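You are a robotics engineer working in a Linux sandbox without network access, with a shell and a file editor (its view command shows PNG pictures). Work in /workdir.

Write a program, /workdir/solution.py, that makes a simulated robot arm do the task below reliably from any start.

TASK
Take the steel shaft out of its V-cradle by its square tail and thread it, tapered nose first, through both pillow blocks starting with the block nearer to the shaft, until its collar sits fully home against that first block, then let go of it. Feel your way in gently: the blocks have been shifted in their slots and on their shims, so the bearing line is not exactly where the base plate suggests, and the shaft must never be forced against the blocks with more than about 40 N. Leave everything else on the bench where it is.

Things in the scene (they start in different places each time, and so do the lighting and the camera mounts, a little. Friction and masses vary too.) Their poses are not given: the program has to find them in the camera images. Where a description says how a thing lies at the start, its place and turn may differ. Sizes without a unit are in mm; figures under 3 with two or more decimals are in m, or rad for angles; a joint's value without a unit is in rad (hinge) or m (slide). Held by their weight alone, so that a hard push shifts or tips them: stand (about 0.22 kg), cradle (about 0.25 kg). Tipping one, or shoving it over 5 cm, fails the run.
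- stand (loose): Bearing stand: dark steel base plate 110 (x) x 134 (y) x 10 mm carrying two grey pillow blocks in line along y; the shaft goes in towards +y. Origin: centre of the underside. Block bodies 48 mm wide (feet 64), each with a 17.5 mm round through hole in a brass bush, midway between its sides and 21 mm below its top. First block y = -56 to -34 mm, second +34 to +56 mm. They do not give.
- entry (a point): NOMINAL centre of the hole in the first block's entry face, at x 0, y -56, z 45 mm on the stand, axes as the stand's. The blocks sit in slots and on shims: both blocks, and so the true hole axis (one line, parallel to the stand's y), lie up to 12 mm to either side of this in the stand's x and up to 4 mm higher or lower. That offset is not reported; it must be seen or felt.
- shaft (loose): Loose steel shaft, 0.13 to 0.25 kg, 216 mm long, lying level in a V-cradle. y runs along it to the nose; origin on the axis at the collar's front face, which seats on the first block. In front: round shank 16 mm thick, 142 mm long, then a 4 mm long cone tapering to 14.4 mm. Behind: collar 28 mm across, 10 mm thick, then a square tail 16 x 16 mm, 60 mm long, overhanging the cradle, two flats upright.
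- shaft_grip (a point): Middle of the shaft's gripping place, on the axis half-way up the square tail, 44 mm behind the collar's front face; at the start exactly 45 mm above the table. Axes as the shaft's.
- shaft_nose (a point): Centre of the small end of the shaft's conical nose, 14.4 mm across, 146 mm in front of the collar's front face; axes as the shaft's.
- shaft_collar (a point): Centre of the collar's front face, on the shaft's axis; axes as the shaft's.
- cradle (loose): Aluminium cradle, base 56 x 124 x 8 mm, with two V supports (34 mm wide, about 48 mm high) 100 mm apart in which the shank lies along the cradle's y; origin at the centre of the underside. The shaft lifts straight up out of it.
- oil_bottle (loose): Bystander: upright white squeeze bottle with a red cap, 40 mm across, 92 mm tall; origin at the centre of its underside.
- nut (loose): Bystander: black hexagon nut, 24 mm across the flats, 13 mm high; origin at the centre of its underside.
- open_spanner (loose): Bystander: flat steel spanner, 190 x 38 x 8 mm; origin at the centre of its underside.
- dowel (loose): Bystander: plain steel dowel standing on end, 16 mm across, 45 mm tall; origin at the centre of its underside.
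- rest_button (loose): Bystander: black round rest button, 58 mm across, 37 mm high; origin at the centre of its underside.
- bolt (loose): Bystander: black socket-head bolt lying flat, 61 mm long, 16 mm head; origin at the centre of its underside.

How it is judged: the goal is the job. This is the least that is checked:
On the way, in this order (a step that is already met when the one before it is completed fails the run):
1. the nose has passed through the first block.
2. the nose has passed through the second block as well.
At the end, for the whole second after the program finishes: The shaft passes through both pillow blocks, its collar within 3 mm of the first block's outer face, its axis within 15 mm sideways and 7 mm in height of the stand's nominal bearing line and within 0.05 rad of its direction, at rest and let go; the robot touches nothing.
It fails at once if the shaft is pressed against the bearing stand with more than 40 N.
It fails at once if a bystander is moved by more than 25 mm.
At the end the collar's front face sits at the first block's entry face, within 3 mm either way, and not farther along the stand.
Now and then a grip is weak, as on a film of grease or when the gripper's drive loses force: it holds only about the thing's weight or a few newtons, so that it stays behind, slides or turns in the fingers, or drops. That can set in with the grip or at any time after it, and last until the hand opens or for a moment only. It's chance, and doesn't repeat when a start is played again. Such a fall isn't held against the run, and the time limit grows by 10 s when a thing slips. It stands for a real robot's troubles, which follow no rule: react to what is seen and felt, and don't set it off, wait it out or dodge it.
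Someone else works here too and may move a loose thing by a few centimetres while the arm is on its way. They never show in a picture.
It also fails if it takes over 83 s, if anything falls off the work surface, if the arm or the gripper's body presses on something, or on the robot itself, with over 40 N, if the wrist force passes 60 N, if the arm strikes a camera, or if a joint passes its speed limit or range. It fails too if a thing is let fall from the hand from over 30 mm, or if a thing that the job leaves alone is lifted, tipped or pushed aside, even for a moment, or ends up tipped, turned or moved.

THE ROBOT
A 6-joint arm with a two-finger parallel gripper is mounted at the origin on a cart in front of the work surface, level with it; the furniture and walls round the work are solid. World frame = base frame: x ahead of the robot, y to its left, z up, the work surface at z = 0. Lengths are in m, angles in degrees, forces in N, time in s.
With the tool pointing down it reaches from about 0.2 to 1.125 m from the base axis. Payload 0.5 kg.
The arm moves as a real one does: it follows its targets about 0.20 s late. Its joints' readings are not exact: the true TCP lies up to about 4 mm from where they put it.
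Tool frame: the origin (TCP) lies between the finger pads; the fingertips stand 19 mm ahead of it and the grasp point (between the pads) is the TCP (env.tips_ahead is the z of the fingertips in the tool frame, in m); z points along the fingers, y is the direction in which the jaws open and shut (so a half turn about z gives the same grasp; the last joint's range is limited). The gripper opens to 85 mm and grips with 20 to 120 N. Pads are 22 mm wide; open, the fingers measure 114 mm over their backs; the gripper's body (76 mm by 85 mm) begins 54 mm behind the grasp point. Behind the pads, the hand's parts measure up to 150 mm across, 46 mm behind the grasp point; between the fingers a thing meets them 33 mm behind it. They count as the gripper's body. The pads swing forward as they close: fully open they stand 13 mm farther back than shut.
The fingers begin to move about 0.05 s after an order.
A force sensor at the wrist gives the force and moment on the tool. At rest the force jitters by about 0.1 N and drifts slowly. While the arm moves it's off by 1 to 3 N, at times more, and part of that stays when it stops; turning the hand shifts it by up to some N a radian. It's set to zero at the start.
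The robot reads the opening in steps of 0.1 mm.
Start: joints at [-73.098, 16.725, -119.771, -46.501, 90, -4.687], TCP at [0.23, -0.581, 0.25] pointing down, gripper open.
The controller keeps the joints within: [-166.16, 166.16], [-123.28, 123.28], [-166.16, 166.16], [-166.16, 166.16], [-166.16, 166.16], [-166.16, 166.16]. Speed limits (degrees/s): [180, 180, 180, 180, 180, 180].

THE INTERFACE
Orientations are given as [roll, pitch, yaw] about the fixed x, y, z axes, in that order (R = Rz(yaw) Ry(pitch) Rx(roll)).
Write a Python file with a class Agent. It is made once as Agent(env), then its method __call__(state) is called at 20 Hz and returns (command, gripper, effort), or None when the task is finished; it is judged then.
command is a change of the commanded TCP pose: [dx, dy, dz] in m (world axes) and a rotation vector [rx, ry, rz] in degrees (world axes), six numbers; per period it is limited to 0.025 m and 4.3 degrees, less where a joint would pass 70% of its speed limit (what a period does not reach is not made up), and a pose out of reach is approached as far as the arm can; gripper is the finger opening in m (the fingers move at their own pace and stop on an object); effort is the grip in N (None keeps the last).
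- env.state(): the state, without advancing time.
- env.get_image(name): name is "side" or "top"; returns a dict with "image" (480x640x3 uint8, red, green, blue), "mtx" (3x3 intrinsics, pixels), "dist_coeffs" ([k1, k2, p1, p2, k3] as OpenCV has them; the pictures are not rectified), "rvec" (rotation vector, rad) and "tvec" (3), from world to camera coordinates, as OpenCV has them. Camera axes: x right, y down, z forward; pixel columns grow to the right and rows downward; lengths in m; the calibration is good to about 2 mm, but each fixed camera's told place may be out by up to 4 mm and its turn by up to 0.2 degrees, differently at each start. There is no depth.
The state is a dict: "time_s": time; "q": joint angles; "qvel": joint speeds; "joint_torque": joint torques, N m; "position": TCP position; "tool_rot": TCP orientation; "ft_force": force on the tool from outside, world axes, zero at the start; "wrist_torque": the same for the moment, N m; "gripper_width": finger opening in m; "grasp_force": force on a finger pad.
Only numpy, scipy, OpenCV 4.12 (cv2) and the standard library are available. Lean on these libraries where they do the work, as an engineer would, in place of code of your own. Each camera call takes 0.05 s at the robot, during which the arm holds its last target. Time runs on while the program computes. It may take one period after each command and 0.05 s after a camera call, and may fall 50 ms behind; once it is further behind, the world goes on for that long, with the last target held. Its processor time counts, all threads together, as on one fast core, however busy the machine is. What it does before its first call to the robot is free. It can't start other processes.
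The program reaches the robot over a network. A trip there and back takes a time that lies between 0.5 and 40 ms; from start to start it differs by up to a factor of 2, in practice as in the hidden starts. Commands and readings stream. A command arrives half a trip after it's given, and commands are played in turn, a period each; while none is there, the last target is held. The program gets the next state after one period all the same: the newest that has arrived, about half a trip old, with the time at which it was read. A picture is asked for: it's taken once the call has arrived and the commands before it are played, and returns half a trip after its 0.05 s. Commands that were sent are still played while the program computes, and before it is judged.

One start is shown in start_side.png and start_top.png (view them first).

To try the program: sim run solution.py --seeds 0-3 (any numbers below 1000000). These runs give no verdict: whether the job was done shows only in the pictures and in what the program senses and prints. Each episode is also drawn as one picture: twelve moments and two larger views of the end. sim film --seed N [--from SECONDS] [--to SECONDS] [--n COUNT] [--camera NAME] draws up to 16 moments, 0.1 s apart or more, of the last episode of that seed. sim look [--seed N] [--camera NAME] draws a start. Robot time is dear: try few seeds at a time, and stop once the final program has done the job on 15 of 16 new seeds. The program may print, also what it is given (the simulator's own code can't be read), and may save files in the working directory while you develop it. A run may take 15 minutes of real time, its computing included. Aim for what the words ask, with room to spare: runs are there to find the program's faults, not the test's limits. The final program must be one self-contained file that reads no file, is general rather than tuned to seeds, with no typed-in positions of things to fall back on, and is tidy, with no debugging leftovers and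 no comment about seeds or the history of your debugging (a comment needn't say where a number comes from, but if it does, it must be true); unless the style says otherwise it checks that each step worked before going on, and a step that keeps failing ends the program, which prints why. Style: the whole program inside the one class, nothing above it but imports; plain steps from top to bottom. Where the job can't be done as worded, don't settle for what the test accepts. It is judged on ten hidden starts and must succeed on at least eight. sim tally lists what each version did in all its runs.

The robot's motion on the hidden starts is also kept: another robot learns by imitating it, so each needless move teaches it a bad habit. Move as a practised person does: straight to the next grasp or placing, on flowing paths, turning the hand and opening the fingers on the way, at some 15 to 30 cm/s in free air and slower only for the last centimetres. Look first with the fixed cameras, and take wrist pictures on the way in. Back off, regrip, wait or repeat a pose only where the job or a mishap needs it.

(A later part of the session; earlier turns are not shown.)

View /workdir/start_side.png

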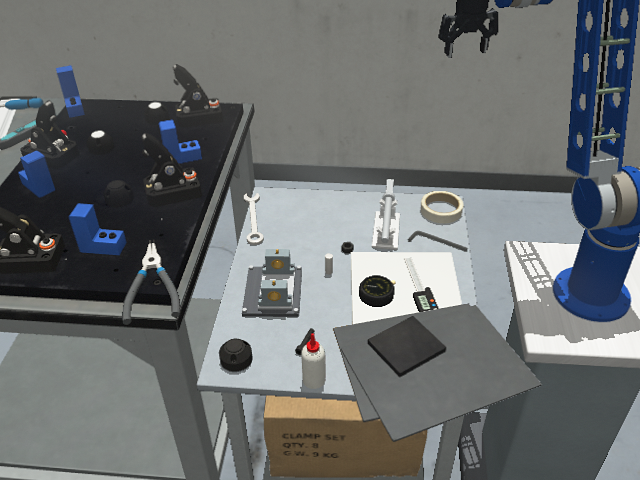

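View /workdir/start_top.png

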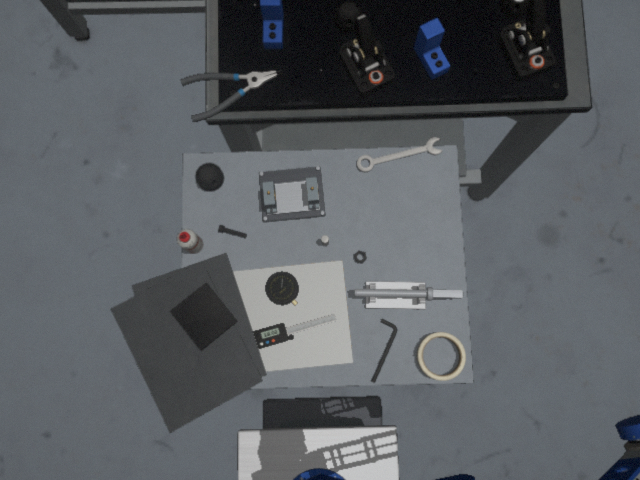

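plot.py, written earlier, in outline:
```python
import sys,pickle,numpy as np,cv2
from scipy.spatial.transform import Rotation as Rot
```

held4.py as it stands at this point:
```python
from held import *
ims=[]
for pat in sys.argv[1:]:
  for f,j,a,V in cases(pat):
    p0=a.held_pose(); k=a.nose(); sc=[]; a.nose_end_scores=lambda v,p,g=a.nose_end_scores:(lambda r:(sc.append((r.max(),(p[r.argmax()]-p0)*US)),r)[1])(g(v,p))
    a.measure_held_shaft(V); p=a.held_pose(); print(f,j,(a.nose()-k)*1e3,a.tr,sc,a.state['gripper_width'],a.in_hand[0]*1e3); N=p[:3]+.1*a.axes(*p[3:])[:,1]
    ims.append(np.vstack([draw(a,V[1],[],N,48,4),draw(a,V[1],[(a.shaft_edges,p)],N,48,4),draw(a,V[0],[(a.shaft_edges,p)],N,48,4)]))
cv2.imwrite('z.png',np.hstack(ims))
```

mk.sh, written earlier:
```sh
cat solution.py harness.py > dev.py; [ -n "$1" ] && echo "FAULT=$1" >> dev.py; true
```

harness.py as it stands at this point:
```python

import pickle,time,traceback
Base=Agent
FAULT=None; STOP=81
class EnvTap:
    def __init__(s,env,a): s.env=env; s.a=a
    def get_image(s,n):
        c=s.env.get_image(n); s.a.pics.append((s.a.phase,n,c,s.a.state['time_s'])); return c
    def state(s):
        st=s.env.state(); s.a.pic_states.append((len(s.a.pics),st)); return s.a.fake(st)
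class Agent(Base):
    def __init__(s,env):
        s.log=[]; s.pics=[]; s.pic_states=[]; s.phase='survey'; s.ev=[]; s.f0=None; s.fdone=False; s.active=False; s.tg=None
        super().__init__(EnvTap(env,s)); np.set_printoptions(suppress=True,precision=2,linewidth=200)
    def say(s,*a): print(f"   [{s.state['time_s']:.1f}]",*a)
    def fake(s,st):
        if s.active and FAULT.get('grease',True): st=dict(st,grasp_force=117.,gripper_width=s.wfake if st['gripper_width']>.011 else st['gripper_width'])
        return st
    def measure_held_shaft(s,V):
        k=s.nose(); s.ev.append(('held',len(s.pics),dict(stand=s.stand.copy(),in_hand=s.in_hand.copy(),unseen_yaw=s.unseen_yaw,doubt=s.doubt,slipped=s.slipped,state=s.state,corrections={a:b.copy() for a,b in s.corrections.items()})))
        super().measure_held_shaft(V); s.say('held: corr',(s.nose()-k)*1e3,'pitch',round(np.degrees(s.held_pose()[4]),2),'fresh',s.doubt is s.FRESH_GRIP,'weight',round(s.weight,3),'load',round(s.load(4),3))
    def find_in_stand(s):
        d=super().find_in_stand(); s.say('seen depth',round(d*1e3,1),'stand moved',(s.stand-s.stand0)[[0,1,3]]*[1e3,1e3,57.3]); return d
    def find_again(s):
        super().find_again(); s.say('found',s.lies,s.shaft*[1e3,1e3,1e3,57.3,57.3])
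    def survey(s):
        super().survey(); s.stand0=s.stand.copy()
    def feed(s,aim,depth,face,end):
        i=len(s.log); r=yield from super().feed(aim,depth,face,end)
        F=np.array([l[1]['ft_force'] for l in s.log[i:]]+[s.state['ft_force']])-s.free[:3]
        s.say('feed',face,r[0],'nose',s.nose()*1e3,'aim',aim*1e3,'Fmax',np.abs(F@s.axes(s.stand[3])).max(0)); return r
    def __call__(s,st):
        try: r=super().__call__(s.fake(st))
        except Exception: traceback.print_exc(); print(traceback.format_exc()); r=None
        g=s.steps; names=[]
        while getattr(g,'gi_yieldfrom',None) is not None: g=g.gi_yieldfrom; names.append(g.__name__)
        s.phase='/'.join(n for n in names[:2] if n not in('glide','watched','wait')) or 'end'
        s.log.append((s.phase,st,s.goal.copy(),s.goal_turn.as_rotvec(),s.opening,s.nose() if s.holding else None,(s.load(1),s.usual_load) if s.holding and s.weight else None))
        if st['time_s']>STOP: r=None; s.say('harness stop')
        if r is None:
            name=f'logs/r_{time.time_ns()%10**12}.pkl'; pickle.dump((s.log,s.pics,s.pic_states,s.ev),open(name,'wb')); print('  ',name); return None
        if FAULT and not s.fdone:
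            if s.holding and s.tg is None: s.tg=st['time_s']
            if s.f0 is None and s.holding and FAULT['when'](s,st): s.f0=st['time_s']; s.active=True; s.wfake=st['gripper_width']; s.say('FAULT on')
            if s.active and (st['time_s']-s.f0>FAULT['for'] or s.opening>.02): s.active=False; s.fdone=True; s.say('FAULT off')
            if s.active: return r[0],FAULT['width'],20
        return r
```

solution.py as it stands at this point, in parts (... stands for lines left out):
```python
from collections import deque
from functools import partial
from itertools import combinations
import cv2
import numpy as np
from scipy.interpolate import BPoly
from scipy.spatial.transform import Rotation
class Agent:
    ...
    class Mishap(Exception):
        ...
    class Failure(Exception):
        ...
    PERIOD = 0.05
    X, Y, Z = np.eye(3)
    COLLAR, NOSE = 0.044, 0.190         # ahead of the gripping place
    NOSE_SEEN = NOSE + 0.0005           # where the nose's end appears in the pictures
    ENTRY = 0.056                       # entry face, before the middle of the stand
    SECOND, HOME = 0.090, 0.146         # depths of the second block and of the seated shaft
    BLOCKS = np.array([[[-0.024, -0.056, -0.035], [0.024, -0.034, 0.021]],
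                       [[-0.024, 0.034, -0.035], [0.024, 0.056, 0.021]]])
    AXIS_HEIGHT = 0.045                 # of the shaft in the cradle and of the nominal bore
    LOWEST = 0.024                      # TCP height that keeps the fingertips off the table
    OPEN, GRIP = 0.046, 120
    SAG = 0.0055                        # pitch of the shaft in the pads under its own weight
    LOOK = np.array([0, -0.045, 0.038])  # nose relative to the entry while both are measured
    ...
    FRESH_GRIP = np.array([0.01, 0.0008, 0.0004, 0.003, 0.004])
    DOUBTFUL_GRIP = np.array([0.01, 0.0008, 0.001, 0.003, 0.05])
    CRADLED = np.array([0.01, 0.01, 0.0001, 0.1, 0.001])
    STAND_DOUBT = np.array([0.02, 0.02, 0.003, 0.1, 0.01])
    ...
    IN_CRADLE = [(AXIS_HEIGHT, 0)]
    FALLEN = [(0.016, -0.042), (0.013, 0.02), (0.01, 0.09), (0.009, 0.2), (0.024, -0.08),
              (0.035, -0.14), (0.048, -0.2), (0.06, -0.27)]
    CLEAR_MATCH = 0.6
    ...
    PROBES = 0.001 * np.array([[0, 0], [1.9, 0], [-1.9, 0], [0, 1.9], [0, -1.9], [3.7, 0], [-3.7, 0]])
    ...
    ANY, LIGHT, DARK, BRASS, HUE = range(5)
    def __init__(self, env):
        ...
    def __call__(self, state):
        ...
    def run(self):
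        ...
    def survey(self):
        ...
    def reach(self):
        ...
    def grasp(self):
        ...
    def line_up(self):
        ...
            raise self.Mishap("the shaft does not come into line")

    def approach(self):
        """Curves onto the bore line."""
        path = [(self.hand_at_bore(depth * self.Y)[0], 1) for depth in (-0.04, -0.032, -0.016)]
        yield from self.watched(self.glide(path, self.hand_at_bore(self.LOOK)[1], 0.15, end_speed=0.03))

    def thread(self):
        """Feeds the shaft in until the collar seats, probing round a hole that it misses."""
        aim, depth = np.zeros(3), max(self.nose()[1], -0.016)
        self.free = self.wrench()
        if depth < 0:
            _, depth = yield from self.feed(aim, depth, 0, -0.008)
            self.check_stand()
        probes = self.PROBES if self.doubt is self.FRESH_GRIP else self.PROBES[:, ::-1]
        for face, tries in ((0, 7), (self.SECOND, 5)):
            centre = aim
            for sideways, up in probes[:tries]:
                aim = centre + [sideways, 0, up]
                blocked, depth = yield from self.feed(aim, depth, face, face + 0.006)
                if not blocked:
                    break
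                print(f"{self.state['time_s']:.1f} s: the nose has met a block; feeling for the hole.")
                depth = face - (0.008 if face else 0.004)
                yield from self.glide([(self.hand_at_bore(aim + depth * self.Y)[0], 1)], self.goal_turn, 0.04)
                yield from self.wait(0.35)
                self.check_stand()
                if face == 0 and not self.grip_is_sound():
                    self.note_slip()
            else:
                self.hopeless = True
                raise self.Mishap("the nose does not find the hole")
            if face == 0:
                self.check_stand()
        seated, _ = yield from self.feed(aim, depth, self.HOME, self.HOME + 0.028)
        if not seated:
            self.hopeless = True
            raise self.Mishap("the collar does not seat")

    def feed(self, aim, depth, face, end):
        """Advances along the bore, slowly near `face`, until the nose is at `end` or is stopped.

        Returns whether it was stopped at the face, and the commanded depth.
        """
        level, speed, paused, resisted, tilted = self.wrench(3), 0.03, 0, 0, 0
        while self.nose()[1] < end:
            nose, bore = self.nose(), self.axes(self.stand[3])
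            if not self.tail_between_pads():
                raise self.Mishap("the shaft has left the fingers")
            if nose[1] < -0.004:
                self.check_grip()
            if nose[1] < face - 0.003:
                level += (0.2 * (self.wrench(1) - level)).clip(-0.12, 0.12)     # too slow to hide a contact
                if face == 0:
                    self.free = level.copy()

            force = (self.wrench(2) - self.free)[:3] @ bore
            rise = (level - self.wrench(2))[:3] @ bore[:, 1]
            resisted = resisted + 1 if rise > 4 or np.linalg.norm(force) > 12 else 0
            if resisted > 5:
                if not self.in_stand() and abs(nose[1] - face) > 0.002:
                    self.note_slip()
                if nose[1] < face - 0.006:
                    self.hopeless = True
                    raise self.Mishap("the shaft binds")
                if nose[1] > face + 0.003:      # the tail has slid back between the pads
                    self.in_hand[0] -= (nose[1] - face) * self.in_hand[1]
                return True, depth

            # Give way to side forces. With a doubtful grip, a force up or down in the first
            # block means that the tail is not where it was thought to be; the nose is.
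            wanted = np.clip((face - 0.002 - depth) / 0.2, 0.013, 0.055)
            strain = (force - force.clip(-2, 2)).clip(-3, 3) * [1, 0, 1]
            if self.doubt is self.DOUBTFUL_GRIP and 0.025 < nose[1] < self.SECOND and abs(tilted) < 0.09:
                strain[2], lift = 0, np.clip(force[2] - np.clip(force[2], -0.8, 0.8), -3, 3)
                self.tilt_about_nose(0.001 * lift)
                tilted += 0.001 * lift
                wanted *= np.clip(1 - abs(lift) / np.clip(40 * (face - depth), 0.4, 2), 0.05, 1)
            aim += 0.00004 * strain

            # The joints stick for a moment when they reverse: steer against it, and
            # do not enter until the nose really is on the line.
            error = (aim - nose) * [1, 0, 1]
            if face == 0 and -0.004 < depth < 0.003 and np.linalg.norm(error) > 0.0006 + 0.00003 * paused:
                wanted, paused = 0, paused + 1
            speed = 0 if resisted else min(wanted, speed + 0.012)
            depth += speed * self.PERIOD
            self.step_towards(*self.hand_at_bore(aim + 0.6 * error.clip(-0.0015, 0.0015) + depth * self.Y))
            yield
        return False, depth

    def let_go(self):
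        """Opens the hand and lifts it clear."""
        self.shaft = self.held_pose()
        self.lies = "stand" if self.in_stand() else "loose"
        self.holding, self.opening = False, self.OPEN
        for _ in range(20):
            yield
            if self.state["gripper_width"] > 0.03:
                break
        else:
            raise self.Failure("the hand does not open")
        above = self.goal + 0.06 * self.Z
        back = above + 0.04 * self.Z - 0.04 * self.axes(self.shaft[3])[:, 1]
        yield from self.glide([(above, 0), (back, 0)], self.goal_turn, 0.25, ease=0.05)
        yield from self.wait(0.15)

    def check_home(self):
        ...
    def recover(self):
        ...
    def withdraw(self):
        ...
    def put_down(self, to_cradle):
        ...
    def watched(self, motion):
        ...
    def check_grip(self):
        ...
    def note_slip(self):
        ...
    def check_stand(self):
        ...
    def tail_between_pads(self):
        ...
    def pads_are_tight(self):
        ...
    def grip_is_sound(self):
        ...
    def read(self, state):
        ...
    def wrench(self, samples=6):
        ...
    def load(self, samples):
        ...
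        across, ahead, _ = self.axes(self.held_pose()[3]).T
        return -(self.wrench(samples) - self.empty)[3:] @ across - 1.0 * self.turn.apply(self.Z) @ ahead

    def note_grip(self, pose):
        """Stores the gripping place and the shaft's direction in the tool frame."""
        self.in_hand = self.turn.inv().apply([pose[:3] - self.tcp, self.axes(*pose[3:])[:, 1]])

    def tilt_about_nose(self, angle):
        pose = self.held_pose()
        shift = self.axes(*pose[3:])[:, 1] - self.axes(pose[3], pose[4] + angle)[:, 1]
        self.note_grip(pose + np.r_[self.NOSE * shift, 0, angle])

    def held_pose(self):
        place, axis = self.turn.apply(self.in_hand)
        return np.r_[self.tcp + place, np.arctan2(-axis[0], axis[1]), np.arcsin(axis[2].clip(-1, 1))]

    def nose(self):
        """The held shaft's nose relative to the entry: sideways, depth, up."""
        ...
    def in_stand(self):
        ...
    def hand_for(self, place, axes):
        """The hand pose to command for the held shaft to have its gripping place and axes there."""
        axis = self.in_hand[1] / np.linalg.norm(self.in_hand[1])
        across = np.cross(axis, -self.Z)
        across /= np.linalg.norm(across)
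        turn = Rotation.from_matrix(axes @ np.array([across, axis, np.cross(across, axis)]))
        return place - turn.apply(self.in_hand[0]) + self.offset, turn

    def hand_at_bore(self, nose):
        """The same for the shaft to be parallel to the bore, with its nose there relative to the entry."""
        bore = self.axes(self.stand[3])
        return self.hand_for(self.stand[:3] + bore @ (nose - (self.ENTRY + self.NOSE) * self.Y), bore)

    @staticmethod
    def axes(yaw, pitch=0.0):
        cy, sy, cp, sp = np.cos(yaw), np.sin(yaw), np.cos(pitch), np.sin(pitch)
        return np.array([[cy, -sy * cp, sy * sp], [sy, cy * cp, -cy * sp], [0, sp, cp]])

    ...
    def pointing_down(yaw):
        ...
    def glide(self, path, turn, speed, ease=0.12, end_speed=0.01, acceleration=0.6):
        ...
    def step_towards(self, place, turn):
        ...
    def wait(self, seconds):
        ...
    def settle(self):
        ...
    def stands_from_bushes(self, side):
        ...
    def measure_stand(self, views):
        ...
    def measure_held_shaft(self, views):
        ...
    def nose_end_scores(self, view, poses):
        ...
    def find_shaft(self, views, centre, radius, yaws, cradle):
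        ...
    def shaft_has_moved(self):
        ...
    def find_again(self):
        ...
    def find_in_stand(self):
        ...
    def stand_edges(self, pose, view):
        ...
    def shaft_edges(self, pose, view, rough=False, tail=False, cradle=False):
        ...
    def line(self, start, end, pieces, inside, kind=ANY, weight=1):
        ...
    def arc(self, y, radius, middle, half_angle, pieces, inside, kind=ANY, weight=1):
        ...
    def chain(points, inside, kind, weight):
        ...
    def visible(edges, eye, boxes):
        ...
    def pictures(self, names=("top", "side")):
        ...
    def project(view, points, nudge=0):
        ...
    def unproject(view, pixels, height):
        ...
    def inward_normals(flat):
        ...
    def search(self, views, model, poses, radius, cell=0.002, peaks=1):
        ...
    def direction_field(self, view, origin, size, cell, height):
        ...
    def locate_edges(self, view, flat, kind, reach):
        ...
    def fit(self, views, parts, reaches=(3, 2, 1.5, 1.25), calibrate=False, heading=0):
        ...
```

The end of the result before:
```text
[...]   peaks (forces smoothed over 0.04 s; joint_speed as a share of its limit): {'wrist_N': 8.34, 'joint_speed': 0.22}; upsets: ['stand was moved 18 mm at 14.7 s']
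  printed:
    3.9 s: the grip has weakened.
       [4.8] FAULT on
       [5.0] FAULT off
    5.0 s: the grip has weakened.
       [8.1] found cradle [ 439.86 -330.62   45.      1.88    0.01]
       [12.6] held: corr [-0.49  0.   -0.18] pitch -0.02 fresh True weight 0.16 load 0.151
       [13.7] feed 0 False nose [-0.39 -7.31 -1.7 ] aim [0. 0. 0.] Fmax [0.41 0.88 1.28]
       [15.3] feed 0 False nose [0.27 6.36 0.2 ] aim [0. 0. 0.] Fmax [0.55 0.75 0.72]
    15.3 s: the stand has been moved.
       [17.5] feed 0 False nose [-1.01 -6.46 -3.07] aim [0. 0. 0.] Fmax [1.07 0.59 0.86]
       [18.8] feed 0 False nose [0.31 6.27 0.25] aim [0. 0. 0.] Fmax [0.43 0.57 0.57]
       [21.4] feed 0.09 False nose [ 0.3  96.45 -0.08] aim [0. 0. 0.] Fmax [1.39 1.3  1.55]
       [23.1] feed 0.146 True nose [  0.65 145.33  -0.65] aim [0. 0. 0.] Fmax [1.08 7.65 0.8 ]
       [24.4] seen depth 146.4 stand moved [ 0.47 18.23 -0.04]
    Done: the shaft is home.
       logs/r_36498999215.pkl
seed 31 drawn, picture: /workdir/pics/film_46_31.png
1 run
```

```bash
cd /workdir && bash mk.sh "dict(when=lambda s,st:s.weight and st['position'][2]>.084,width=.0161,**{'for':.06})"; sim run dev.py --seeds 31-32
```

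```text
seed 31: ran (30.53 s, 1.28 s of it while the program computed)
  peaks (forces smoothed over 0.04 s; joint_speed as a share of its limit): {'wrist_N': 10.23, 'joint_speed': 0.22}; upsets: ['stand was moved 18 mm at 17.3 s']
  printed:
       [4.5] FAULT on
       [4.7] FAULT off
    4.7 s: the shaft has slipped.
       [6.7] held: corr [ -0.13  -6.27 -49.73] pitch -15.07 fresh False weight 0.163 load 0.161
       [8.2] held: corr [-0.35 -0.    1.51] pitch 0.46 fresh False weight 0.163 load 0.188
       [9.4] feed 0 False nose [-0.55 -7.54 -2.01] aim [0. 0. 0.] Fmax [1.27 1.05 0.81]
    10.6 s: the shaft has slipped.
       [13.3] held: corr [-0.28  0.31  2.6 ] pitch 0.84 fresh False weight 0.163 load 0.188
       [14.9] held: corr [-0.21  0.1   0.2 ] pitch 0.07 fresh False weight 0.163 load 0.182
       [16.0] feed 0 False nose [-0.44 -7.39 -1.89] aim [0. 0. 0.] Fmax [0.74 0.91 0.91]
       [17.6] feed 0 False nose [0.16 6.28 0.09] aim [0. 0. 0.] Fmax [0.75 0.94 0.77]
    17.7 s: the stand has been moved.
       [19.7] feed 0 False nose [-0.93 -6.74 -2.64] aim [0. 0. 0.] Fmax [0.79 1.08 0.88]
       [21.2] feed 0 False nose [0.24 6.29 0.24] aim [0. 0. 0.] Fmax [0.61 0.6  0.61]
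       [26.0] feed 0.09 False nose [ 0.09 96.17 -0.22] aim [0. 0. 0.] Fmax [1.44 2.14 2.79]
       [27.8] feed 0.146 True nose [  0.66 145.75   0.26] aim [0.   0.   1.11] Fmax [ 1.91 10.27  4.27]
       [29.1] seen depth 146.9 stand moved [ 0.75 18.23 -0.01]
    Done: the shaft is home.
       logs/r_86674014203.pkl
seed 32: ran (48.84 s, 1.81 s of it while the program computed)
  peaks (forces smoothed over 0.04 s; joint_speed as a share of its limit): {'wrist_N': 16.04, 'joint_speed': 0.27}
  printed:
       [4.6] FAULT on
       [4.7] FAULT off
    4.7 s: the shaft has slipped.
       [6.8] held: corr [  0.53  -5.99 -47.8 ] pitch -14.61 fresh False weight 0.096 load 0.117
       [8.5] held: corr [-0.53  0.17 -0.85] pitch -0.23 fresh False weight 0.096 load 0.106
       [9.6] feed 0 False nose [-0.25 -7.44 -1.14] aim [0. 0. 0.] Fmax [0.64 1.27 0.73]
       [11.3] feed 0 False nose [0.16 6.31 0.02] aim [0. 0. 0.] Fmax [0.53 2.38 0.62]
       [15.1] feed 0.09 True nose [ 0.56 90.   -0.26] aim [0.   0.   0.09] Fmax [1.42 7.59 2.69]
    15.1 s: the nose has met a block; feeling for the hole.
       [16.7] feed 0.09 True nose [-0.17 87.59  1.06] aim [0.77 0.   1.9 ] Fmax [4.34 6.77 1.51]
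    16.7 s: the nose has met a block; feeling for the hole.
       [20.1] feed 0.09 True nose [-0.93 84.47 -3.43] aim [-0.04  0.   -1.9 ] Fmax [ 3.92 12.34 10.35]
    20.1 s: the nose has met a block; feeling for the hole.
       [22.2] feed 0.09 True nose [ 1.04 86.73  0.71] aim [1.55 0.   0.  ] Fmax [ 7.36  7.01 10.44]
    22.2 s: the nose has met a block; feeling for the hole.
       [23.0] feed 0.09 True nose [ 0.19 85.59 -0.79] aim [-2.41  0.    0.  ] Fmax [ 5.74 12.93 11.5 ]
    23.0 s: the nose has met a block; feeling for the hole.
    23.5 s: the nose does not find the hole.
       [30.2] found cradle [ 501.07 -333.32   45.     12.16    0.01]
    32.9 s: the fingers have no proper hold of the tail.
    34.4 s: the shaft has slipped.
       [36.7] held: corr [  0.26  -0.89 -17.95] pitch -5.48 fresh False weight 0.084 load 0.123
       [37.9] held: corr [-0.13  0.13 -0.23] pitch -0.07 fresh False weight 0.084 load 0.12
       [39.1] feed 0 False nose [-0.33 -7.57 -1.27] aim [0. 0. 0.] Fmax [0.67 0.9  0.86]
       [40.7] feed 0 False nose [ 0.02  6.12 -0.05] aim [0. 0. 0.] Fmax [0.72 0.41 0.58]
       [44.3] feed 0.09 False nose [ 0.1  96.14 -0.14] aim [0. 0. 0.] Fmax [1.27 1.4  1.82]
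       [46.0] feed 0.146 True nose [  0.53 145.77   0.19] aim [0.  0.  1.2] Fmax [ 1.08 10.69  4.75]
       [47.4] seen depth 145.6 stand moved [-4.79  0.42 -0.05]
    Done: the shaft is home.
       logs/r_117492097386.pkl
seed 31 drawn, picture: /workdir/pics/film_48_31.png
seed 32 drawn, picture: /workdir/pics/film_48_32.png
2 run
```

```bash
cd /workdir && cat > t16.py <<'E'
import sys,pickle,numpy as np
from scipy.spatial.transform import Rotation as R
from plot import plot
log=pickle.load(open(sys.argv[1],'rb'))[0]
log=[l for l in log if float(sys.argv[2])<=l[1]['time_s']<=float(sys.argv[3])]
g=lambda k:np.array([l[1][k] for l in log]); t=g('time_s')
marks=[(t[i],log[i][0]) for i in range(len(log)) if i==0 or log[i][0]!=log[i-1][0]]
N=np.array([l[5] if l[5] is not None else [0,0,0] for l in log])*1e3
z=R.from_euler('xyz',g('tool_rot'),degrees=True).apply([0,0,1])
F=g('ft_force');M=g('wrist_torque')
plot(t,[('F',(F-F[0]).clip(-6,6)),('M',(M-M[0]).clip(-.8,.8)),('nose xz',N[:,[0,2]].clip(-3,3)),('depth',N[:,1].clip(-60,200)),('tilt',np.degrees(z[:,1:2]))],marks,'p.png',H=170)
E
python3 t16.py logs/r_117492097386.pkl 10 15.5; cp p.png p1.png; python3 t16.py logs/r_117492097386.pkl 39.6 46; python3 -c "
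import cv2,numpy as np;cv2.imwrite('p.png',np.vstack([cv2.imread('p1.png'),cv2.imread('p.png')]))"
```

View /workdir/p.png

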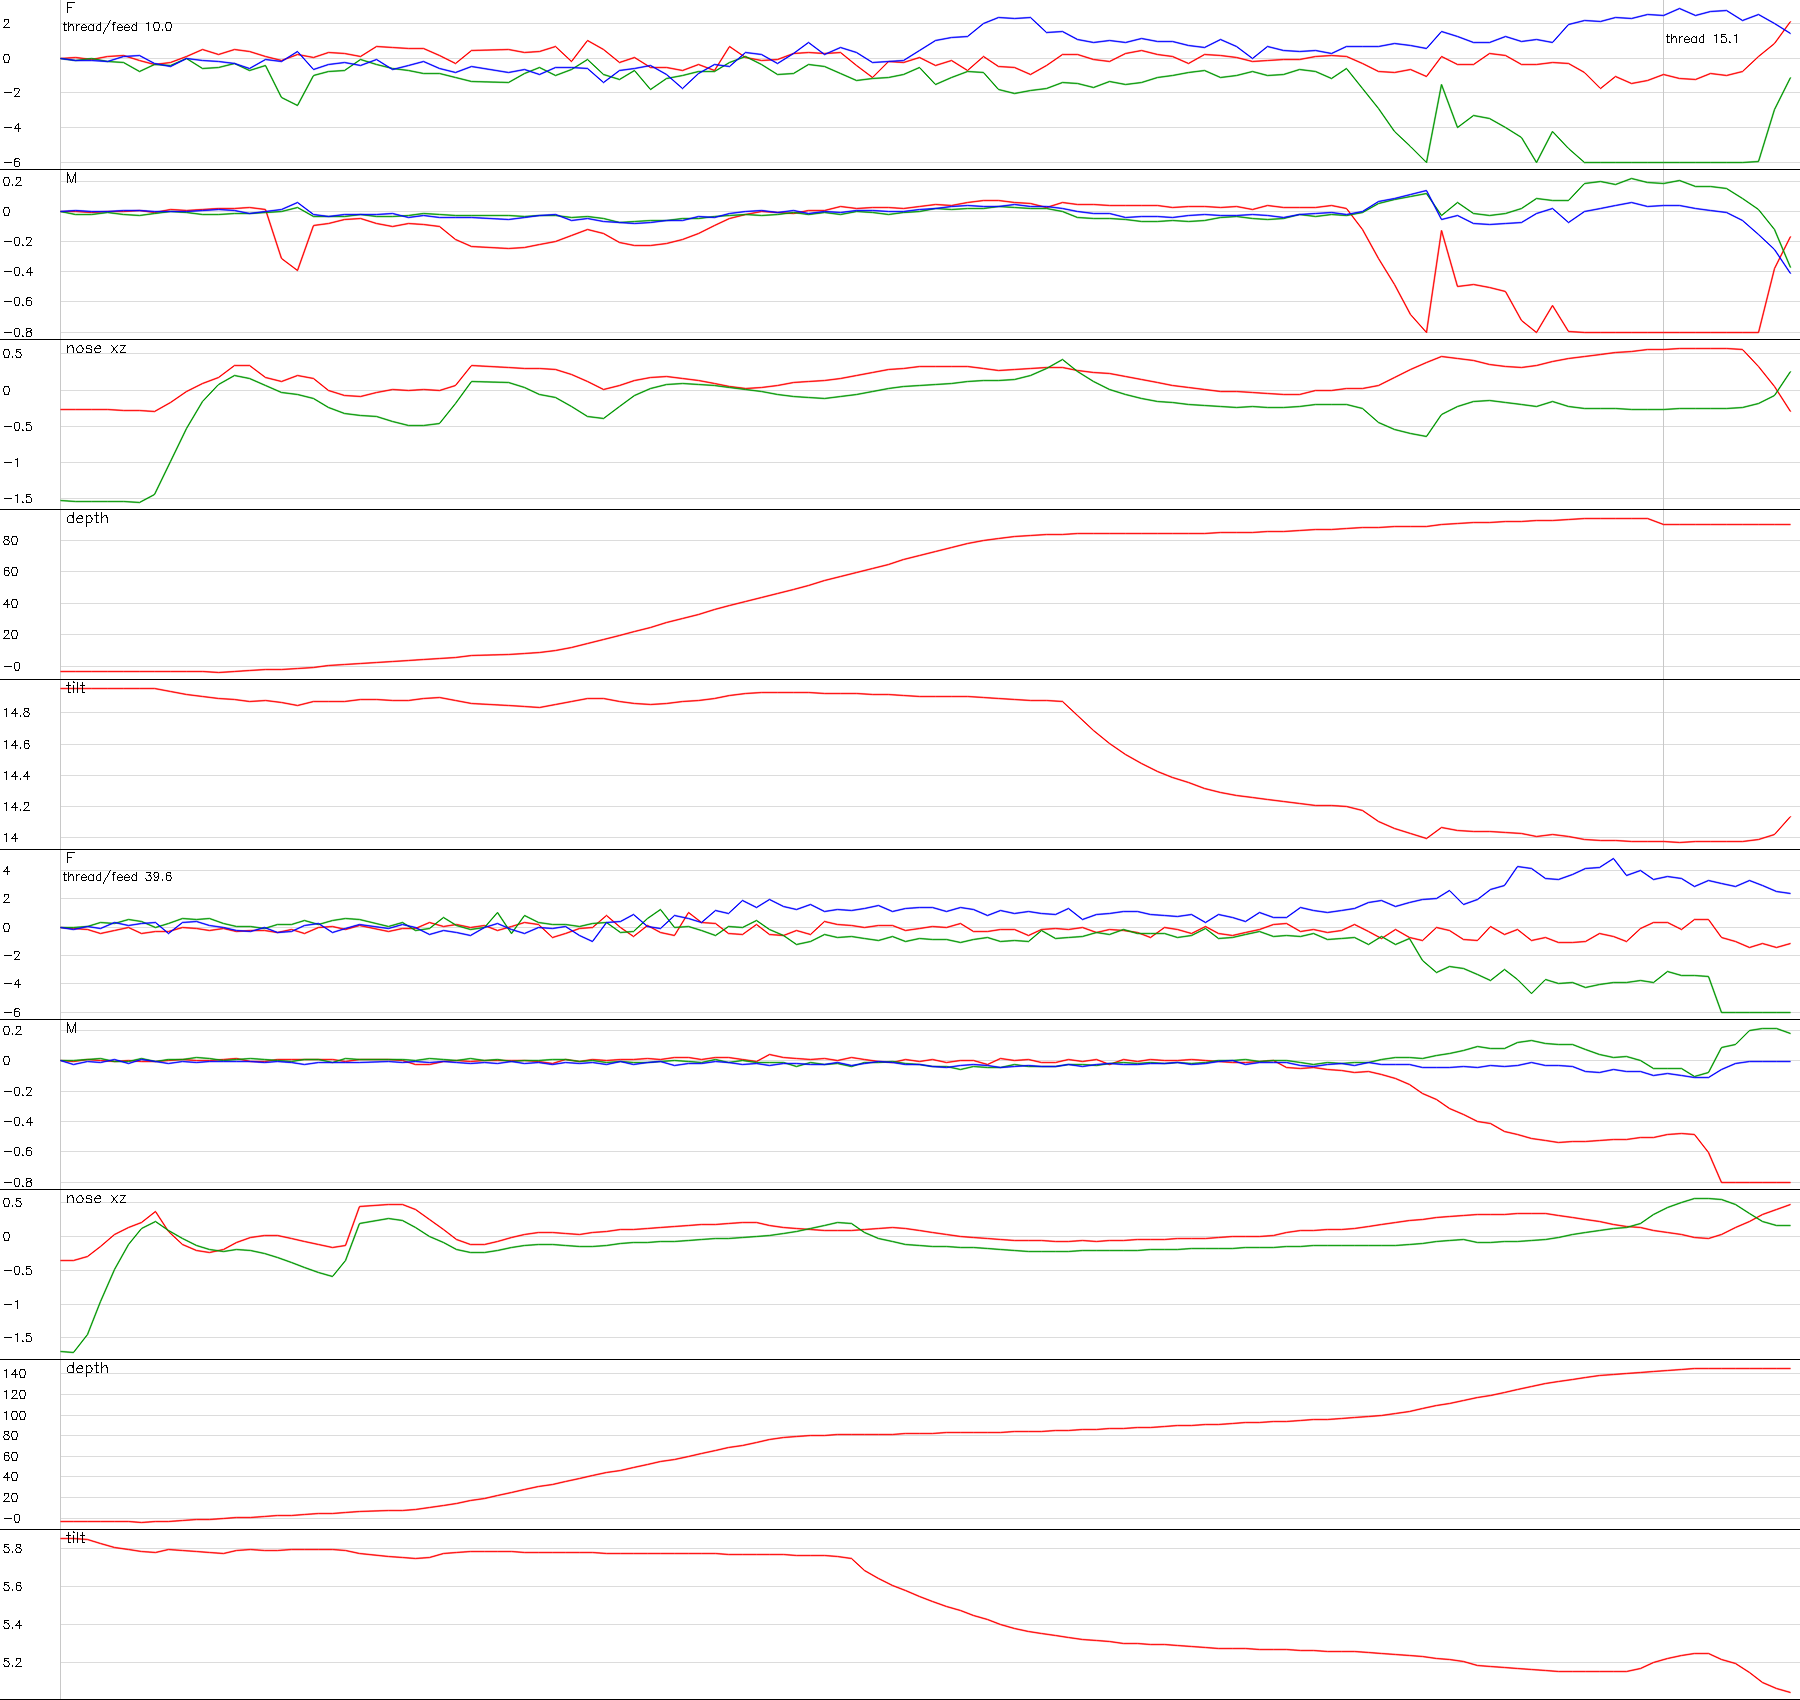

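```bash
cd /workdir && python3 - <<'E'
s=open('solution.py').read()
def rep(a,b,n=1):
    global s
    assert s.count(a)==n,(a,s.count(a))
    s=s.replace(a,b)
i=s.index("    def thread(self):"); j=s.index("    def let_go(self):")
s=s[:i]+'''    def thread(self):
        """Feeds the shaft in through both blocks until the collar seats."""
        self.aim = np.array([0, max(self.nose()[1], -0.016), 0, 0, 0])
        self.free = self.wrench()
        if self.aim[1] < 0:
            yield from self.feed(0, -0.008)
            self.check_stand()
            yield from self.enter(0, self.PROBES, lean=0)
            self.check_stand()
        # The first block now holds the shank, so the nose can only swing about it.
        yield from self.enter(self.SECOND, self.PROBES[:5], lean=1 / (self.SECOND - 0.011))
        if not (yield from self.feed(self.HOME, self.HOME + 0.028)):
            self.hopeless = True
            raise self.Mishap("the collar does not seat")

    def enter(self, face, probes, lean):
        """Takes the nose into the hole in a block's face, trying the probes in turn."""
        centre = self.aim.copy()
        for sideways, up in probes if self.doubt is self.FRESH_GRIP else probes[:, ::-1]:
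            self.aim = centre + [sideways, 0, up, -lean * sideways, lean * up]
            if not (yield from self.feed(face, face + 0.006)):
                return
            print(f"{self.state['time_s']:.1f} s: the nose has met a block; feeling for the hole.")
            self.aim[1] = centre[1] = face - (0.008 if face else 0.004)
            place, turn = self.hand_at_bore(self.aim[:3], *self.aim[3:])
            yield from self.glide([(place, 1)], turn, 0.04)
            yield from self.wait(0.35)
            self.check_stand()
            if face == 0 and not self.grip_is_sound():
                self.note_slip()
        self.hopeless = True
        raise self.Mishap("the nose does not find the hole")

    def feed(self, face, end):
        """Advances the aim, slowly near `face`, until the nose is at depth `end` or is stopped.

        The aim is where the nose is wanted (sideways, depth, up) and the shaft's yaw and pitch
        to the bore. Returns whether the shaft was stopped at the face.
        """
        aim, level, speed, paused, resisted = self.aim, self.wrench(3), 0.03, 0, 0
        while self.nose()[1] < end:
            nose, bore = self.nose(), self.axes(self.stand[3])
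            beyond = nose[1] - face
            if not self.tail_between_pads():
                raise self.Mishap("the shaft has left the fingers")
            if nose[1] < -0.004:
                self.check_grip()
            if beyond < -0.003:
                level += (0.2 * (self.wrench(1) - level)).clip(-0.12, 0.12)     # too slow to hide a contact
                if face == 0:
                    self.free = level.copy()

            force = (self.wrench(2) - self.free)[:3] @ bore
            rise = (level - self.wrench(2))[:3] @ bore[:, 1]
            allowed = 9 if face < self.HOME and beyond > 0.002 else 4           # the cone rubs as it centres
            resisted = resisted + 1 if rise > allowed or np.linalg.norm(force) > 14 else 0
            if resisted > 5:
                if not self.in_stand() and abs(beyond) > 0.002:
                    self.note_slip()
                if beyond < -0.006:
                    self.hopeless = True
                    raise self.Mishap("the shaft binds")
                if beyond > 0.003:              # the tail has slid back between the pads
                    self.in_hand[0] -= beyond * self.in_hand[1]
                return True

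            # Give way to side forces. With a doubtful grip, a force up or down well inside
            # the stand means that the tail is not where it was thought to be; the nose is.
            sideways, _, up = (force - force.clip(-2, 2)).clip(-3, 3)
            aim[0] += 0.00004 * sideways
            if self.doubt is self.DOUBTFUL_GRIP and nose[1] > 0.025:
                aim[4] = np.clip(aim[4] - 0.0005 * up, -0.08, 0.08)
            else:
                aim[2] += 0.00004 * up
            wanted = np.clip((face - 0.002 - aim[1]) / 0.2, 0.013, 0.055 - 0.01 * np.hypot(sideways, up))

            # The joints stick for a moment when they reverse: steer against it, and
            # do not enter until the nose really is on the line.
            error = (aim[:3] - nose) * [1, 0, 1]
            if face == 0 and -0.004 < aim[1] < 0.003 and np.linalg.norm(error) > 0.0006 + 0.00003 * paused:
                wanted, paused = 0, paused + 1
            speed = 0 if resisted else min(wanted, speed + 0.012)
            aim[1] += speed * self.PERIOD
            self.step_towards(*self.hand_at_bore(aim[:3] + 0.6 * error.clip(-0.0015, 0.0015), *aim[3:]))
            yield
        return False

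'''+s[j:]
i=s.index("    def tilt_about_nose"); j=s.index("    def held_pose")
s=s[:i]+s[j:]
rep('''    def hand_at_bore(self, nose):
        """The same for the shaft to be parallel to the bore, with its nose there relative to the entry."""
        bore = self.axes(self.stand[3])
        return self.hand_for(self.stand[:3] + bore @ (nose - (self.ENTRY + self.NOSE) * self.Y), bore)
''','''    def hand_at_bore(self, nose, yaw=0, pitch=0):
        """The same for its nose to be there relative to the entry, and its axis so turned from the bore."""
        nose = self.stand[:3] + self.axes(self.stand[3]) @ (nose - self.ENTRY * self.Y)
        axes = self.axes(self.stand[3] + yaw, pitch)
        return self.hand_for(nose - self.NOSE * axes[:, 1], axes)
''')
open('solution.py','w').write(s)
h=open('harness.py').read()
h=h.replace("def feed(s,aim,depth,face,end):","def feed(s,face,end):").replace("super().feed(aim,depth,face,end)","super().feed(face,end)").replace("face,r[0],'nose',s.nose()*1e3,'aim',aim*1e3","face,r,'nose',s.nose()*1e3,'aim',s.aim*1e3")
open('harness.py','w').write(h)
E
bash mk.sh "dict(when=lambda s,st:s.weight and st['position'][2]>.084,width=.0161,**{'for':.06})"; sim run dev.py --seeds 32-33
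```

```text
seed 32: ran (44.58 s, 1.61 s of it while the program computed)
  peaks (forces smoothed over 0.04 s; joint_speed as a share of its limit): {'wrist_N': 16.83, 'joint_speed': 0.34}
  printed:
       [4.6] FAULT on
       [4.7] FAULT off
    4.7 s: the shaft has slipped.
       [6.9] held: corr [  0.55  -6.03 -47.83] pitch -14.62 fresh False weight 0.103 load 0.117
    7.6 s: the shaft has slipped.
       [8.9] held: corr [ -0.66  -0.33 -15.64] pitch -4.78 fresh False weight 0.103 load 0.097
       [10.2] held: corr [0.04 0.38 0.39] pitch 0.13 fresh False weight 0.103 load 0.108
       [11.3] feed 0 False nose [-0.25 -7.44 -1.16] aim [ 0.   -3.53  0.    0.    0.  ] Fmax [0.83 1.2  0.63]
       [13.1] feed 0 False nose [0.17 6.21 0.1 ] aim [0.   8.77 0.   0.   0.  ] Fmax [0.44 0.61 0.84]
       [15.5] feed 0.09 True nose [ 0.51 89.47 -1.07] aim [  0.    93.15   0.     0.   -20.  ] Fmax [ 1.4  10.54  4.97]
    15.5 s: the nose has met a block; feeling for the hole.
       [17.1] feed 0.09 True nose [ 1.19 85.84  2.26] aim [-0.02 90.67  1.9   0.   16.08] Fmax [2.8  4.95 5.61]
    17.1 s: the nose has met a block; feeling for the hole.
       [18.8] feed 0.09 True nose [ 1.32 86.42 -4.56] aim [ -0.49  92.5   -1.9    0.   -52.55] Fmax [ 4.49  5.82 11.52]
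    18.8 s: the nose has met a block; feeling for the hole.
       [20.6] feed 0.09 True nose [ 3.23 89.31 -0.24] aim [  1.9   93.27   0.   -24.05 -10.06] Fmax [1.84 8.83 7.08]
    20.6 s: the nose has met a block; feeling for the hole.
       [22.4] feed 0.09 True nose [-1.81 87.32 -3.69] aim [ -1.62  92.37   0.    24.05 -27.82] Fmax [ 3.47  6.46 11.84]
    22.4 s: the nose has met a block; feeling for the hole.
    23.2 s: the nose does not find the hole.
       [29.9] found cradle [ 501.15 -338.36   44.99   11.7     0.01]
       [34.7] held: corr [-0.35  0.33 -0.36] pitch -0.08 fresh True weight 0.11 load 0.119
       [35.8] feed 0 False nose [-0.22 -7.31 -1.3 ] aim [ 0.   -3.53  0.    0.    0.  ] Fmax [0.54 0.77 0.69]
       [37.5] feed 0 False nose [0.26 6.39 0.24] aim [0.   8.77 0.   0.   0.  ] Fmax [0.49 0.41 0.6 ]
       [40.1] feed 0.09 False nose [ 0.32 96.49 -0.08] aim [ 0. 99.  0.  0.  0.] Fmax [0.74 0.91 1.23]
       [41.8] feed 0.146 True nose [  0.9  145.37  -0.65] aim [  0.   148.79   0.     0.     0.  ] Fmax [1.7  7.88 1.86]
       [43.1] seen depth 146.2 stand moved [-4.07  0.34 -0.06]
    Done: the shaft is home.
       logs/r_280269068113.pkl
seed 33: ran (46.48 s, 3.61 s of it while the program computed)
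  peaks (forces smoothed over 0.04 s; joint_speed as a share of its limit): {'wrist_N': 17.33, 'joint_speed': 0.27}
  printed:
       [4.7] FAULT on
       [4.8] FAULT off
    4.8 s: the shaft has slipped.
       [7.1] held: corr [ -1.84  -6.55 -50.76] pitch -15.49 fresh False weight 0.165 load 0.169
       [8.7] held: corr [-0.17  0.12  0.06] pitch -0.03 fresh False weight 0.165 load 0.193
       [9.8] feed 0 False nose [-0.33 -7.53 -0.51] aim [ 0.   -3.53  0.    0.    0.  ] Fmax [0.57 0.87 0.73]
       [11.0] feed 0 False nose [-0.27  6.28 -0.54] aim [0.   8.72 0.   0.   0.  ] Fmax [0.56 0.56 0.62]
       [13.4] feed 0.09 True nose [ 0.72 89.67 -2.47] aim [  0.    93.14   0.     0.   -16.89] Fmax [ 1.22 11.73  9.41]
    13.4 s: the nose has met a block; feeling for the hole.
       [15.3] feed 0.09 True nose [ 0.5  89.59 -1.18] aim [ 0.2  95.08  1.9   0.   -2.27] Fmax [3.   9.93 9.81]
    15.3 s: the nose has met a block; feeling for the hole.
       [17.0] feed 0.09 True nose [ 0.27 88.18 -4.97] aim [  0.05  89.89  -1.9    0.   -46.55] Fmax [ 2.53  4.75 13.25]
    17.0 s: the nose has met a block; feeling for the hole.
       [18.6] feed 0.09 True nose [ 2.71 88.18 -0.16] aim [  1.9   91.85   0.   -24.05 -11.73] Fmax [1.7  3.09 8.93]
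    18.6 s: the nose has met a block; feeling for the hole.
       [20.1] feed 0.09 True nose [-1.98 87.52 -0.88] aim [ -1.65  90.02   0.    24.05 -14.24] Fmax [3.89 3.78 5.07]
    20.1 s: the nose has met a block; feeling for the hole.
    20.8 s: the nose does not find the hole.
       [27.9] found cradle [ 402.8  -293.97   45.    -12.29    0.  ]
    32.6 s: the fingers have no proper hold of the tail.
       [35.7] held: corr [-1.48  0.63 -0.49] pitch -0.1 fresh True weight 0.169 load 0.173
       [36.9] feed 0 False nose [-0.54 -7.57 -0.83] aim [ 0.   -3.53  0.    0.    0.  ] Fmax [0.72 0.41 0.48]
       [39.3] feed 0 False nose [-0.1   6.79  0.02] aim [0.   9.42 0.   0.   0.  ] Fmax [0.58 1.09 1.01]
       [41.9] feed 0.09 False nose [-0.54 96.56  0.05] aim [ 0.   99.15  0.    0.    0.  ] Fmax [0.88 1.04 1.09]
       [43.7] feed 0.146 True nose [  0.39 145.98  -0.89] aim [  0.   149.47   0.09   0.     0.  ] Fmax [1.22 8.43 3.15]
       [45.0] seen depth 145.9 stand moved [ 0.37  0.04 -0.1 ]
    Done: the shaft is home.
       logs/r_284827798394.pkl
seed 32 drawn, picture: /workdir/pics/film_50_32.png
seed 33 drawn, picture: /workdir/pics/film_50_33.png
2 run
```

```bash
cd /workdir && python3 t16.py logs/r_284827798394.pkl 10.5 17.2; OMP_NUM_THREADS=1 python3 held4.py logs/r_284827798394.pkl logs/r_280269068113.pkl logs/r_117492097386.pkl | cut -c1-60,160-260; python3 -c "
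import cv2,numpy as np;z=cv2.imread('z.png');print(z.shape)
c=[1,2,5,8,10]
cv2.imwrite('z.png',cv2.resize(np.hstack([np.vstack([z[40:200,384*i+120:384*i+290],z[424:584,384*i+120:384*i+290]]) for i in c]),None,fx=2,fy=2))"
```

View /workdir/p.png

View /workdir/z.png

```text
logs/r_284827798394.pkl 0 [ -1.84  -6.55 -50.76] [0.36, ('f'000000000001 [-1.1   1.85  1.48]
logs/r_284827798394.pkl 1 [-0.17  0.12  0.06] [0.7, ('f', 0..07  1.42]
logs/r_284827798394.pkl 2 [-1.48  0.63 -0.49] [0.51, ('f', 08  1.47  1.73]
logs/r_280269068113.pkl 0 [  0.55  -6.03 -47.83] [0.76, ('f'28000000000001 [-0.97 -0.48  1.28]
logs/r_280269068113.pkl 1 [ -0.66  -0.33 -15.64] [0.78, ('f'000000001 [-1.25  0.19  1.52]
logs/r_280269068113.pkl 2 [0.04 0.38 0.39] [0.86, ('f', 0.842  1.71]
logs/r_280269068113.pkl 3 [-0.35  0.33 -0.36] [0.77, ('f', 0  0.21  1.46]
logs/r_117492097386.pkl 0 [  0.53  -5.99 -47.8 ] [0.76, ('f'8000000000001 [-1.01 -0.45  1.31]
logs/r_117492097386.pkl 1 [-0.53  0.17 -0.85] [0.83, ('f', 0000001 [-1.14  0.17  1.47]
logs/r_117492097386.pkl 2 [  0.26  -0.89 -17.95] [0.79, ('f'0.69 -0.26  1.22]
logs/r_117492097386.pkl 3 [-0.13  0.13 -0.23] [0.82, ('f', 01 -0.07  1.31]
(1152, 4224, 3)
```

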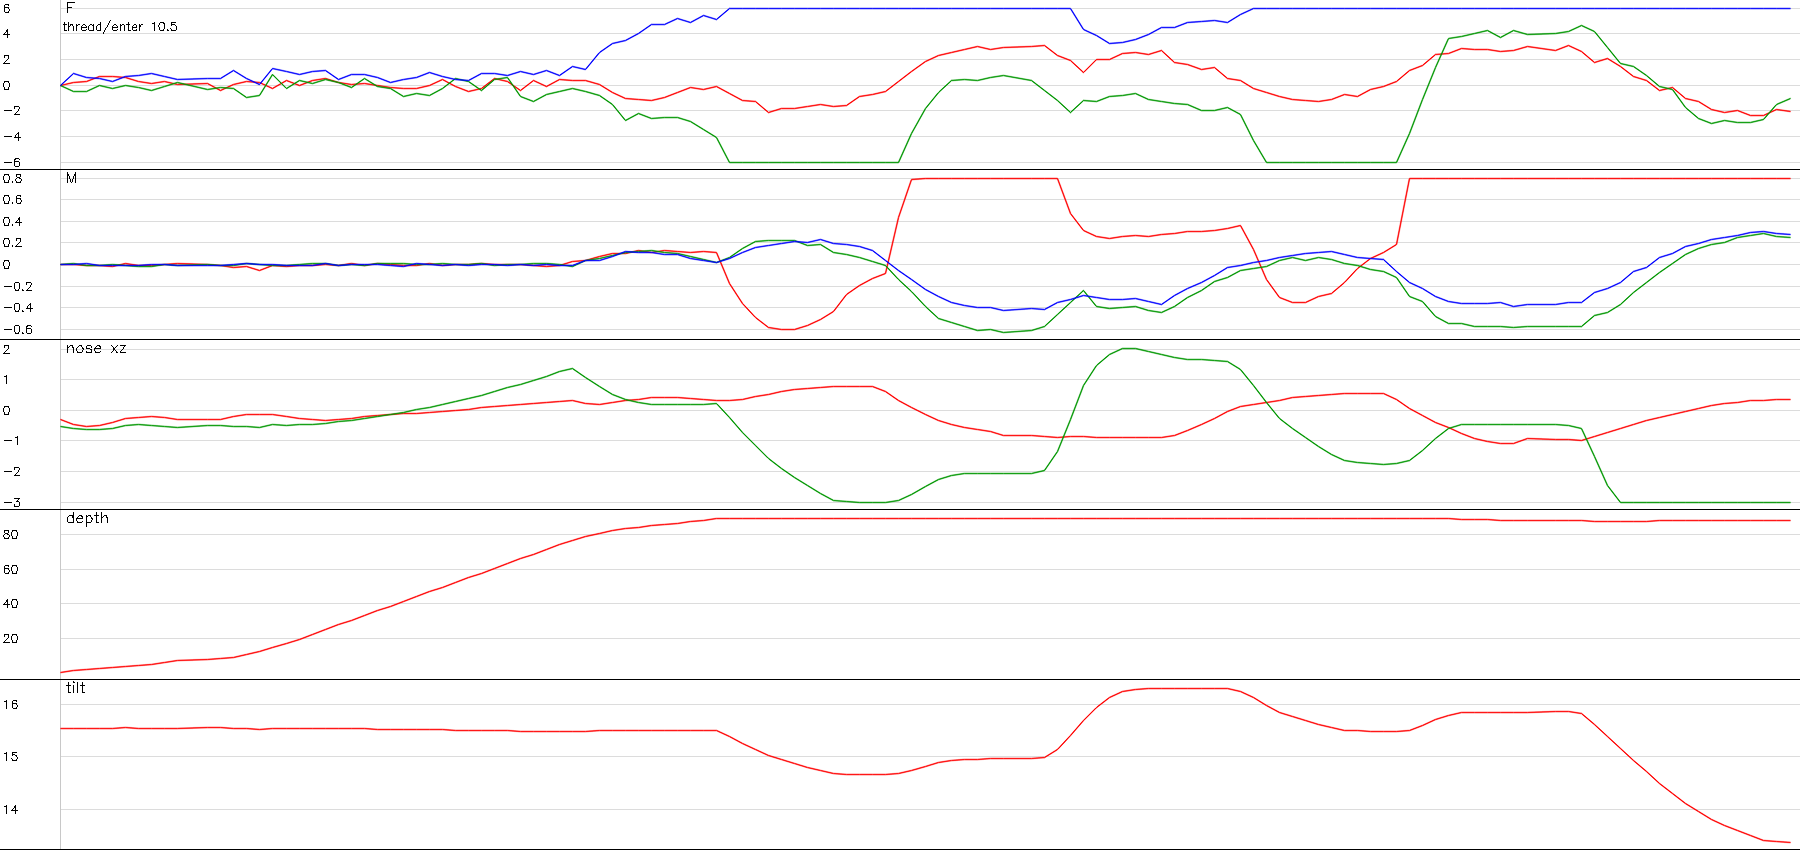

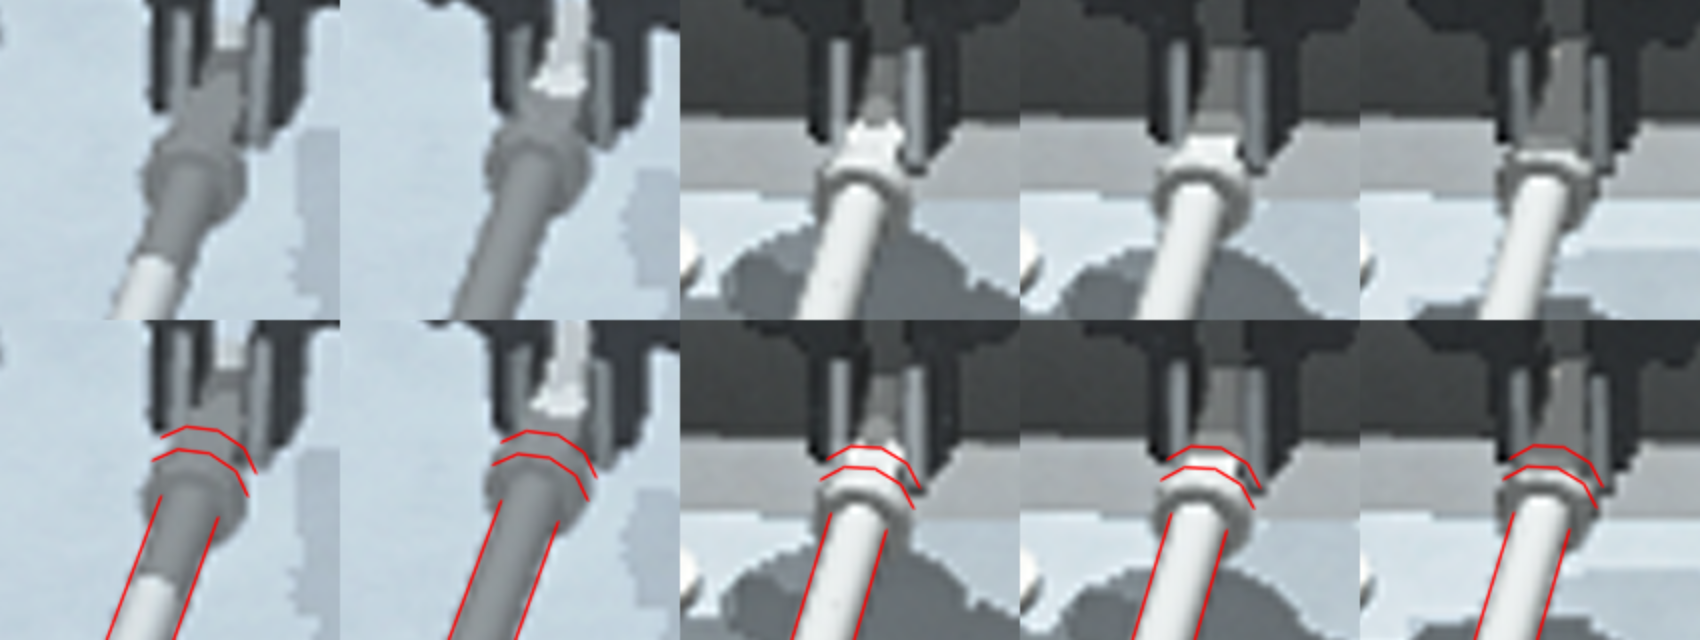

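```bash
cd /workdir && python3 - <<'E'
s=open('solution.py').read()
def rep(a,b,n=1):
    global s
    assert s.count(a)==n,(a,s.count(a))
    s=s.replace(a,b)
rep("face - (0.008 if face else 0.004)","face - (0.014 if face else 0.004)")
rep("self.PROBES[:5]","self.PROBES[:3]")
rep("""            # The joints stick for a moment when they reverse: steer against it, and
            # do not enter until the nose really is on the line.
            error = (aim[:3] - nose) * [1, 0, 1]
            if face == 0 and -0.004 < aim[1] < 0.003 and np.linalg.norm(error) > 0.0006 + 0.00003 * paused:
                wanted, paused = 0, paused + 1
""","""            # The joints stick for a moment when they reverse: steer against it, and do not
            # enter a block until the nose really is on the line and the shank is not strained.
            error = (aim[:3] - nose) * [1, 0, 1]
            off_line = face == 0 and np.linalg.norm(error) > 0.0006 + 0.00003 * paused
            strained = face == self.SECOND and np.hypot(sideways, up) > 0.3 + 0.04 * paused
            if (off_line or strained) and -0.004 - 0.004 * strained < aim[1] - face < 0.003:
                wanted, paused = 0, paused + 1
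""")
open('solution.py','w').write(s)
E
bash mk.sh "dict(when=lambda s,st:s.weight and st['position'][2]>.084,width=.0161,**{'for':.06})"; sim run dev.py --seeds 33-34
```

```text
seed 33: ran (28.24 s, 1.79 s of it while the program computed)
  peaks (forces smoothed over 0.04 s; joint_speed as a share of its limit): {'wrist_N': 18.34, 'joint_speed': 0.27}
  printed:
    3.9 s: the fingers have no proper hold of the tail.
       [5.5] FAULT on
    5.6 s: the shaft has slipped.
       [5.6] FAULT off
    6.0 s: the shaft has slipped.
       [10.6] found loose [ 527.37 -298.88   15.21   -6.61   -2.31]
       [17.0] held: corr [-0.05  0.11 -0.86] pitch -0.21 fresh False weight 0.198 load 0.174
       [18.3] held: corr [-0.18  0.31  0.43] pitch 0.16 fresh False weight 0.198 load 0.183
       [19.4] feed 0 False nose [ 0.07 -7.79 -0.56] aim [ 0.   -3.53  0.    0.    0.  ] Fmax [0.55 0.71 0.58]
       [21.0] feed 0 False nose [ 0.09  6.33 -0.03] aim [0.   9.32 0.   0.   0.  ] Fmax [0.56 1.49 0.4 ]
       [23.6] feed 0.09 False nose [ 0.36 96.26  0.86] aim [ 0.   99.13  0.    0.    0.  ] Fmax [1.27 0.92 0.77]
       [25.5] feed 0.146 True nose [  1.2  146.24  -1.  ] aim [  0.1  150.47   0.     0.    -3.2 ] Fmax [3.61 9.14 4.55]
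       [26.8] seen depth 146.1 stand moved [ 0.27  0.   -0.07]
    Done: the shaft is home.
       logs/r_545794512892.pkl
seed 34: ran (18.49 s, 0.89 s of it while the program computed)
  peaks (forces smoothed over 0.04 s; joint_speed as a share of its limit): {'wrist_N': 13.43, 'joint_speed': 0.25}
  printed:
       [4.6] FAULT on
       [4.7] FAULT off
    4.7 s: the shaft has slipped.
       [6.8] held: corr [ -2.39  -5.59 -46.49] pitch -14.17 fresh False weight 0.146 load 0.148
       [8.3] held: corr [0.07 0.1  0.91] pitch 0.2 fresh False weight 0.146 load 0.152
       [9.4] feed 0 False nose [-0.76 -7.21 -1.98] aim [ 0.   -3.53  0.    0.    0.  ] Fmax [0.76 1.3  1.08]
       [11.0] feed 0 False nose [-0.24  6.46 -0.13] aim [0.   8.77 0.   0.   0.  ] Fmax [0.41 0.88 0.88]
       [13.8] feed 0.09 False nose [ 0.29 96.46 -0.04] aim [  0.   100.2    0.     0.    -4.72] Fmax [0.98 6.89 3.21]
       [15.7] feed 0.146 True nose [  0.05 144.82  -2.09] aim [  0.01 149.88   0.     0.   -18.96] Fmax [ 2.3  13.15  3.98]
       [17.0] seen depth 145.7 stand moved [-3.14 -0.06  0.02]
    Done: the shaft is home.
       logs/r_528027484854.pkl
seed 33 drawn, picture: /workdir/pics/film_52_33.png
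seed 34 drawn, picture: /workdir/pics/film_52_34.png
2 run
```

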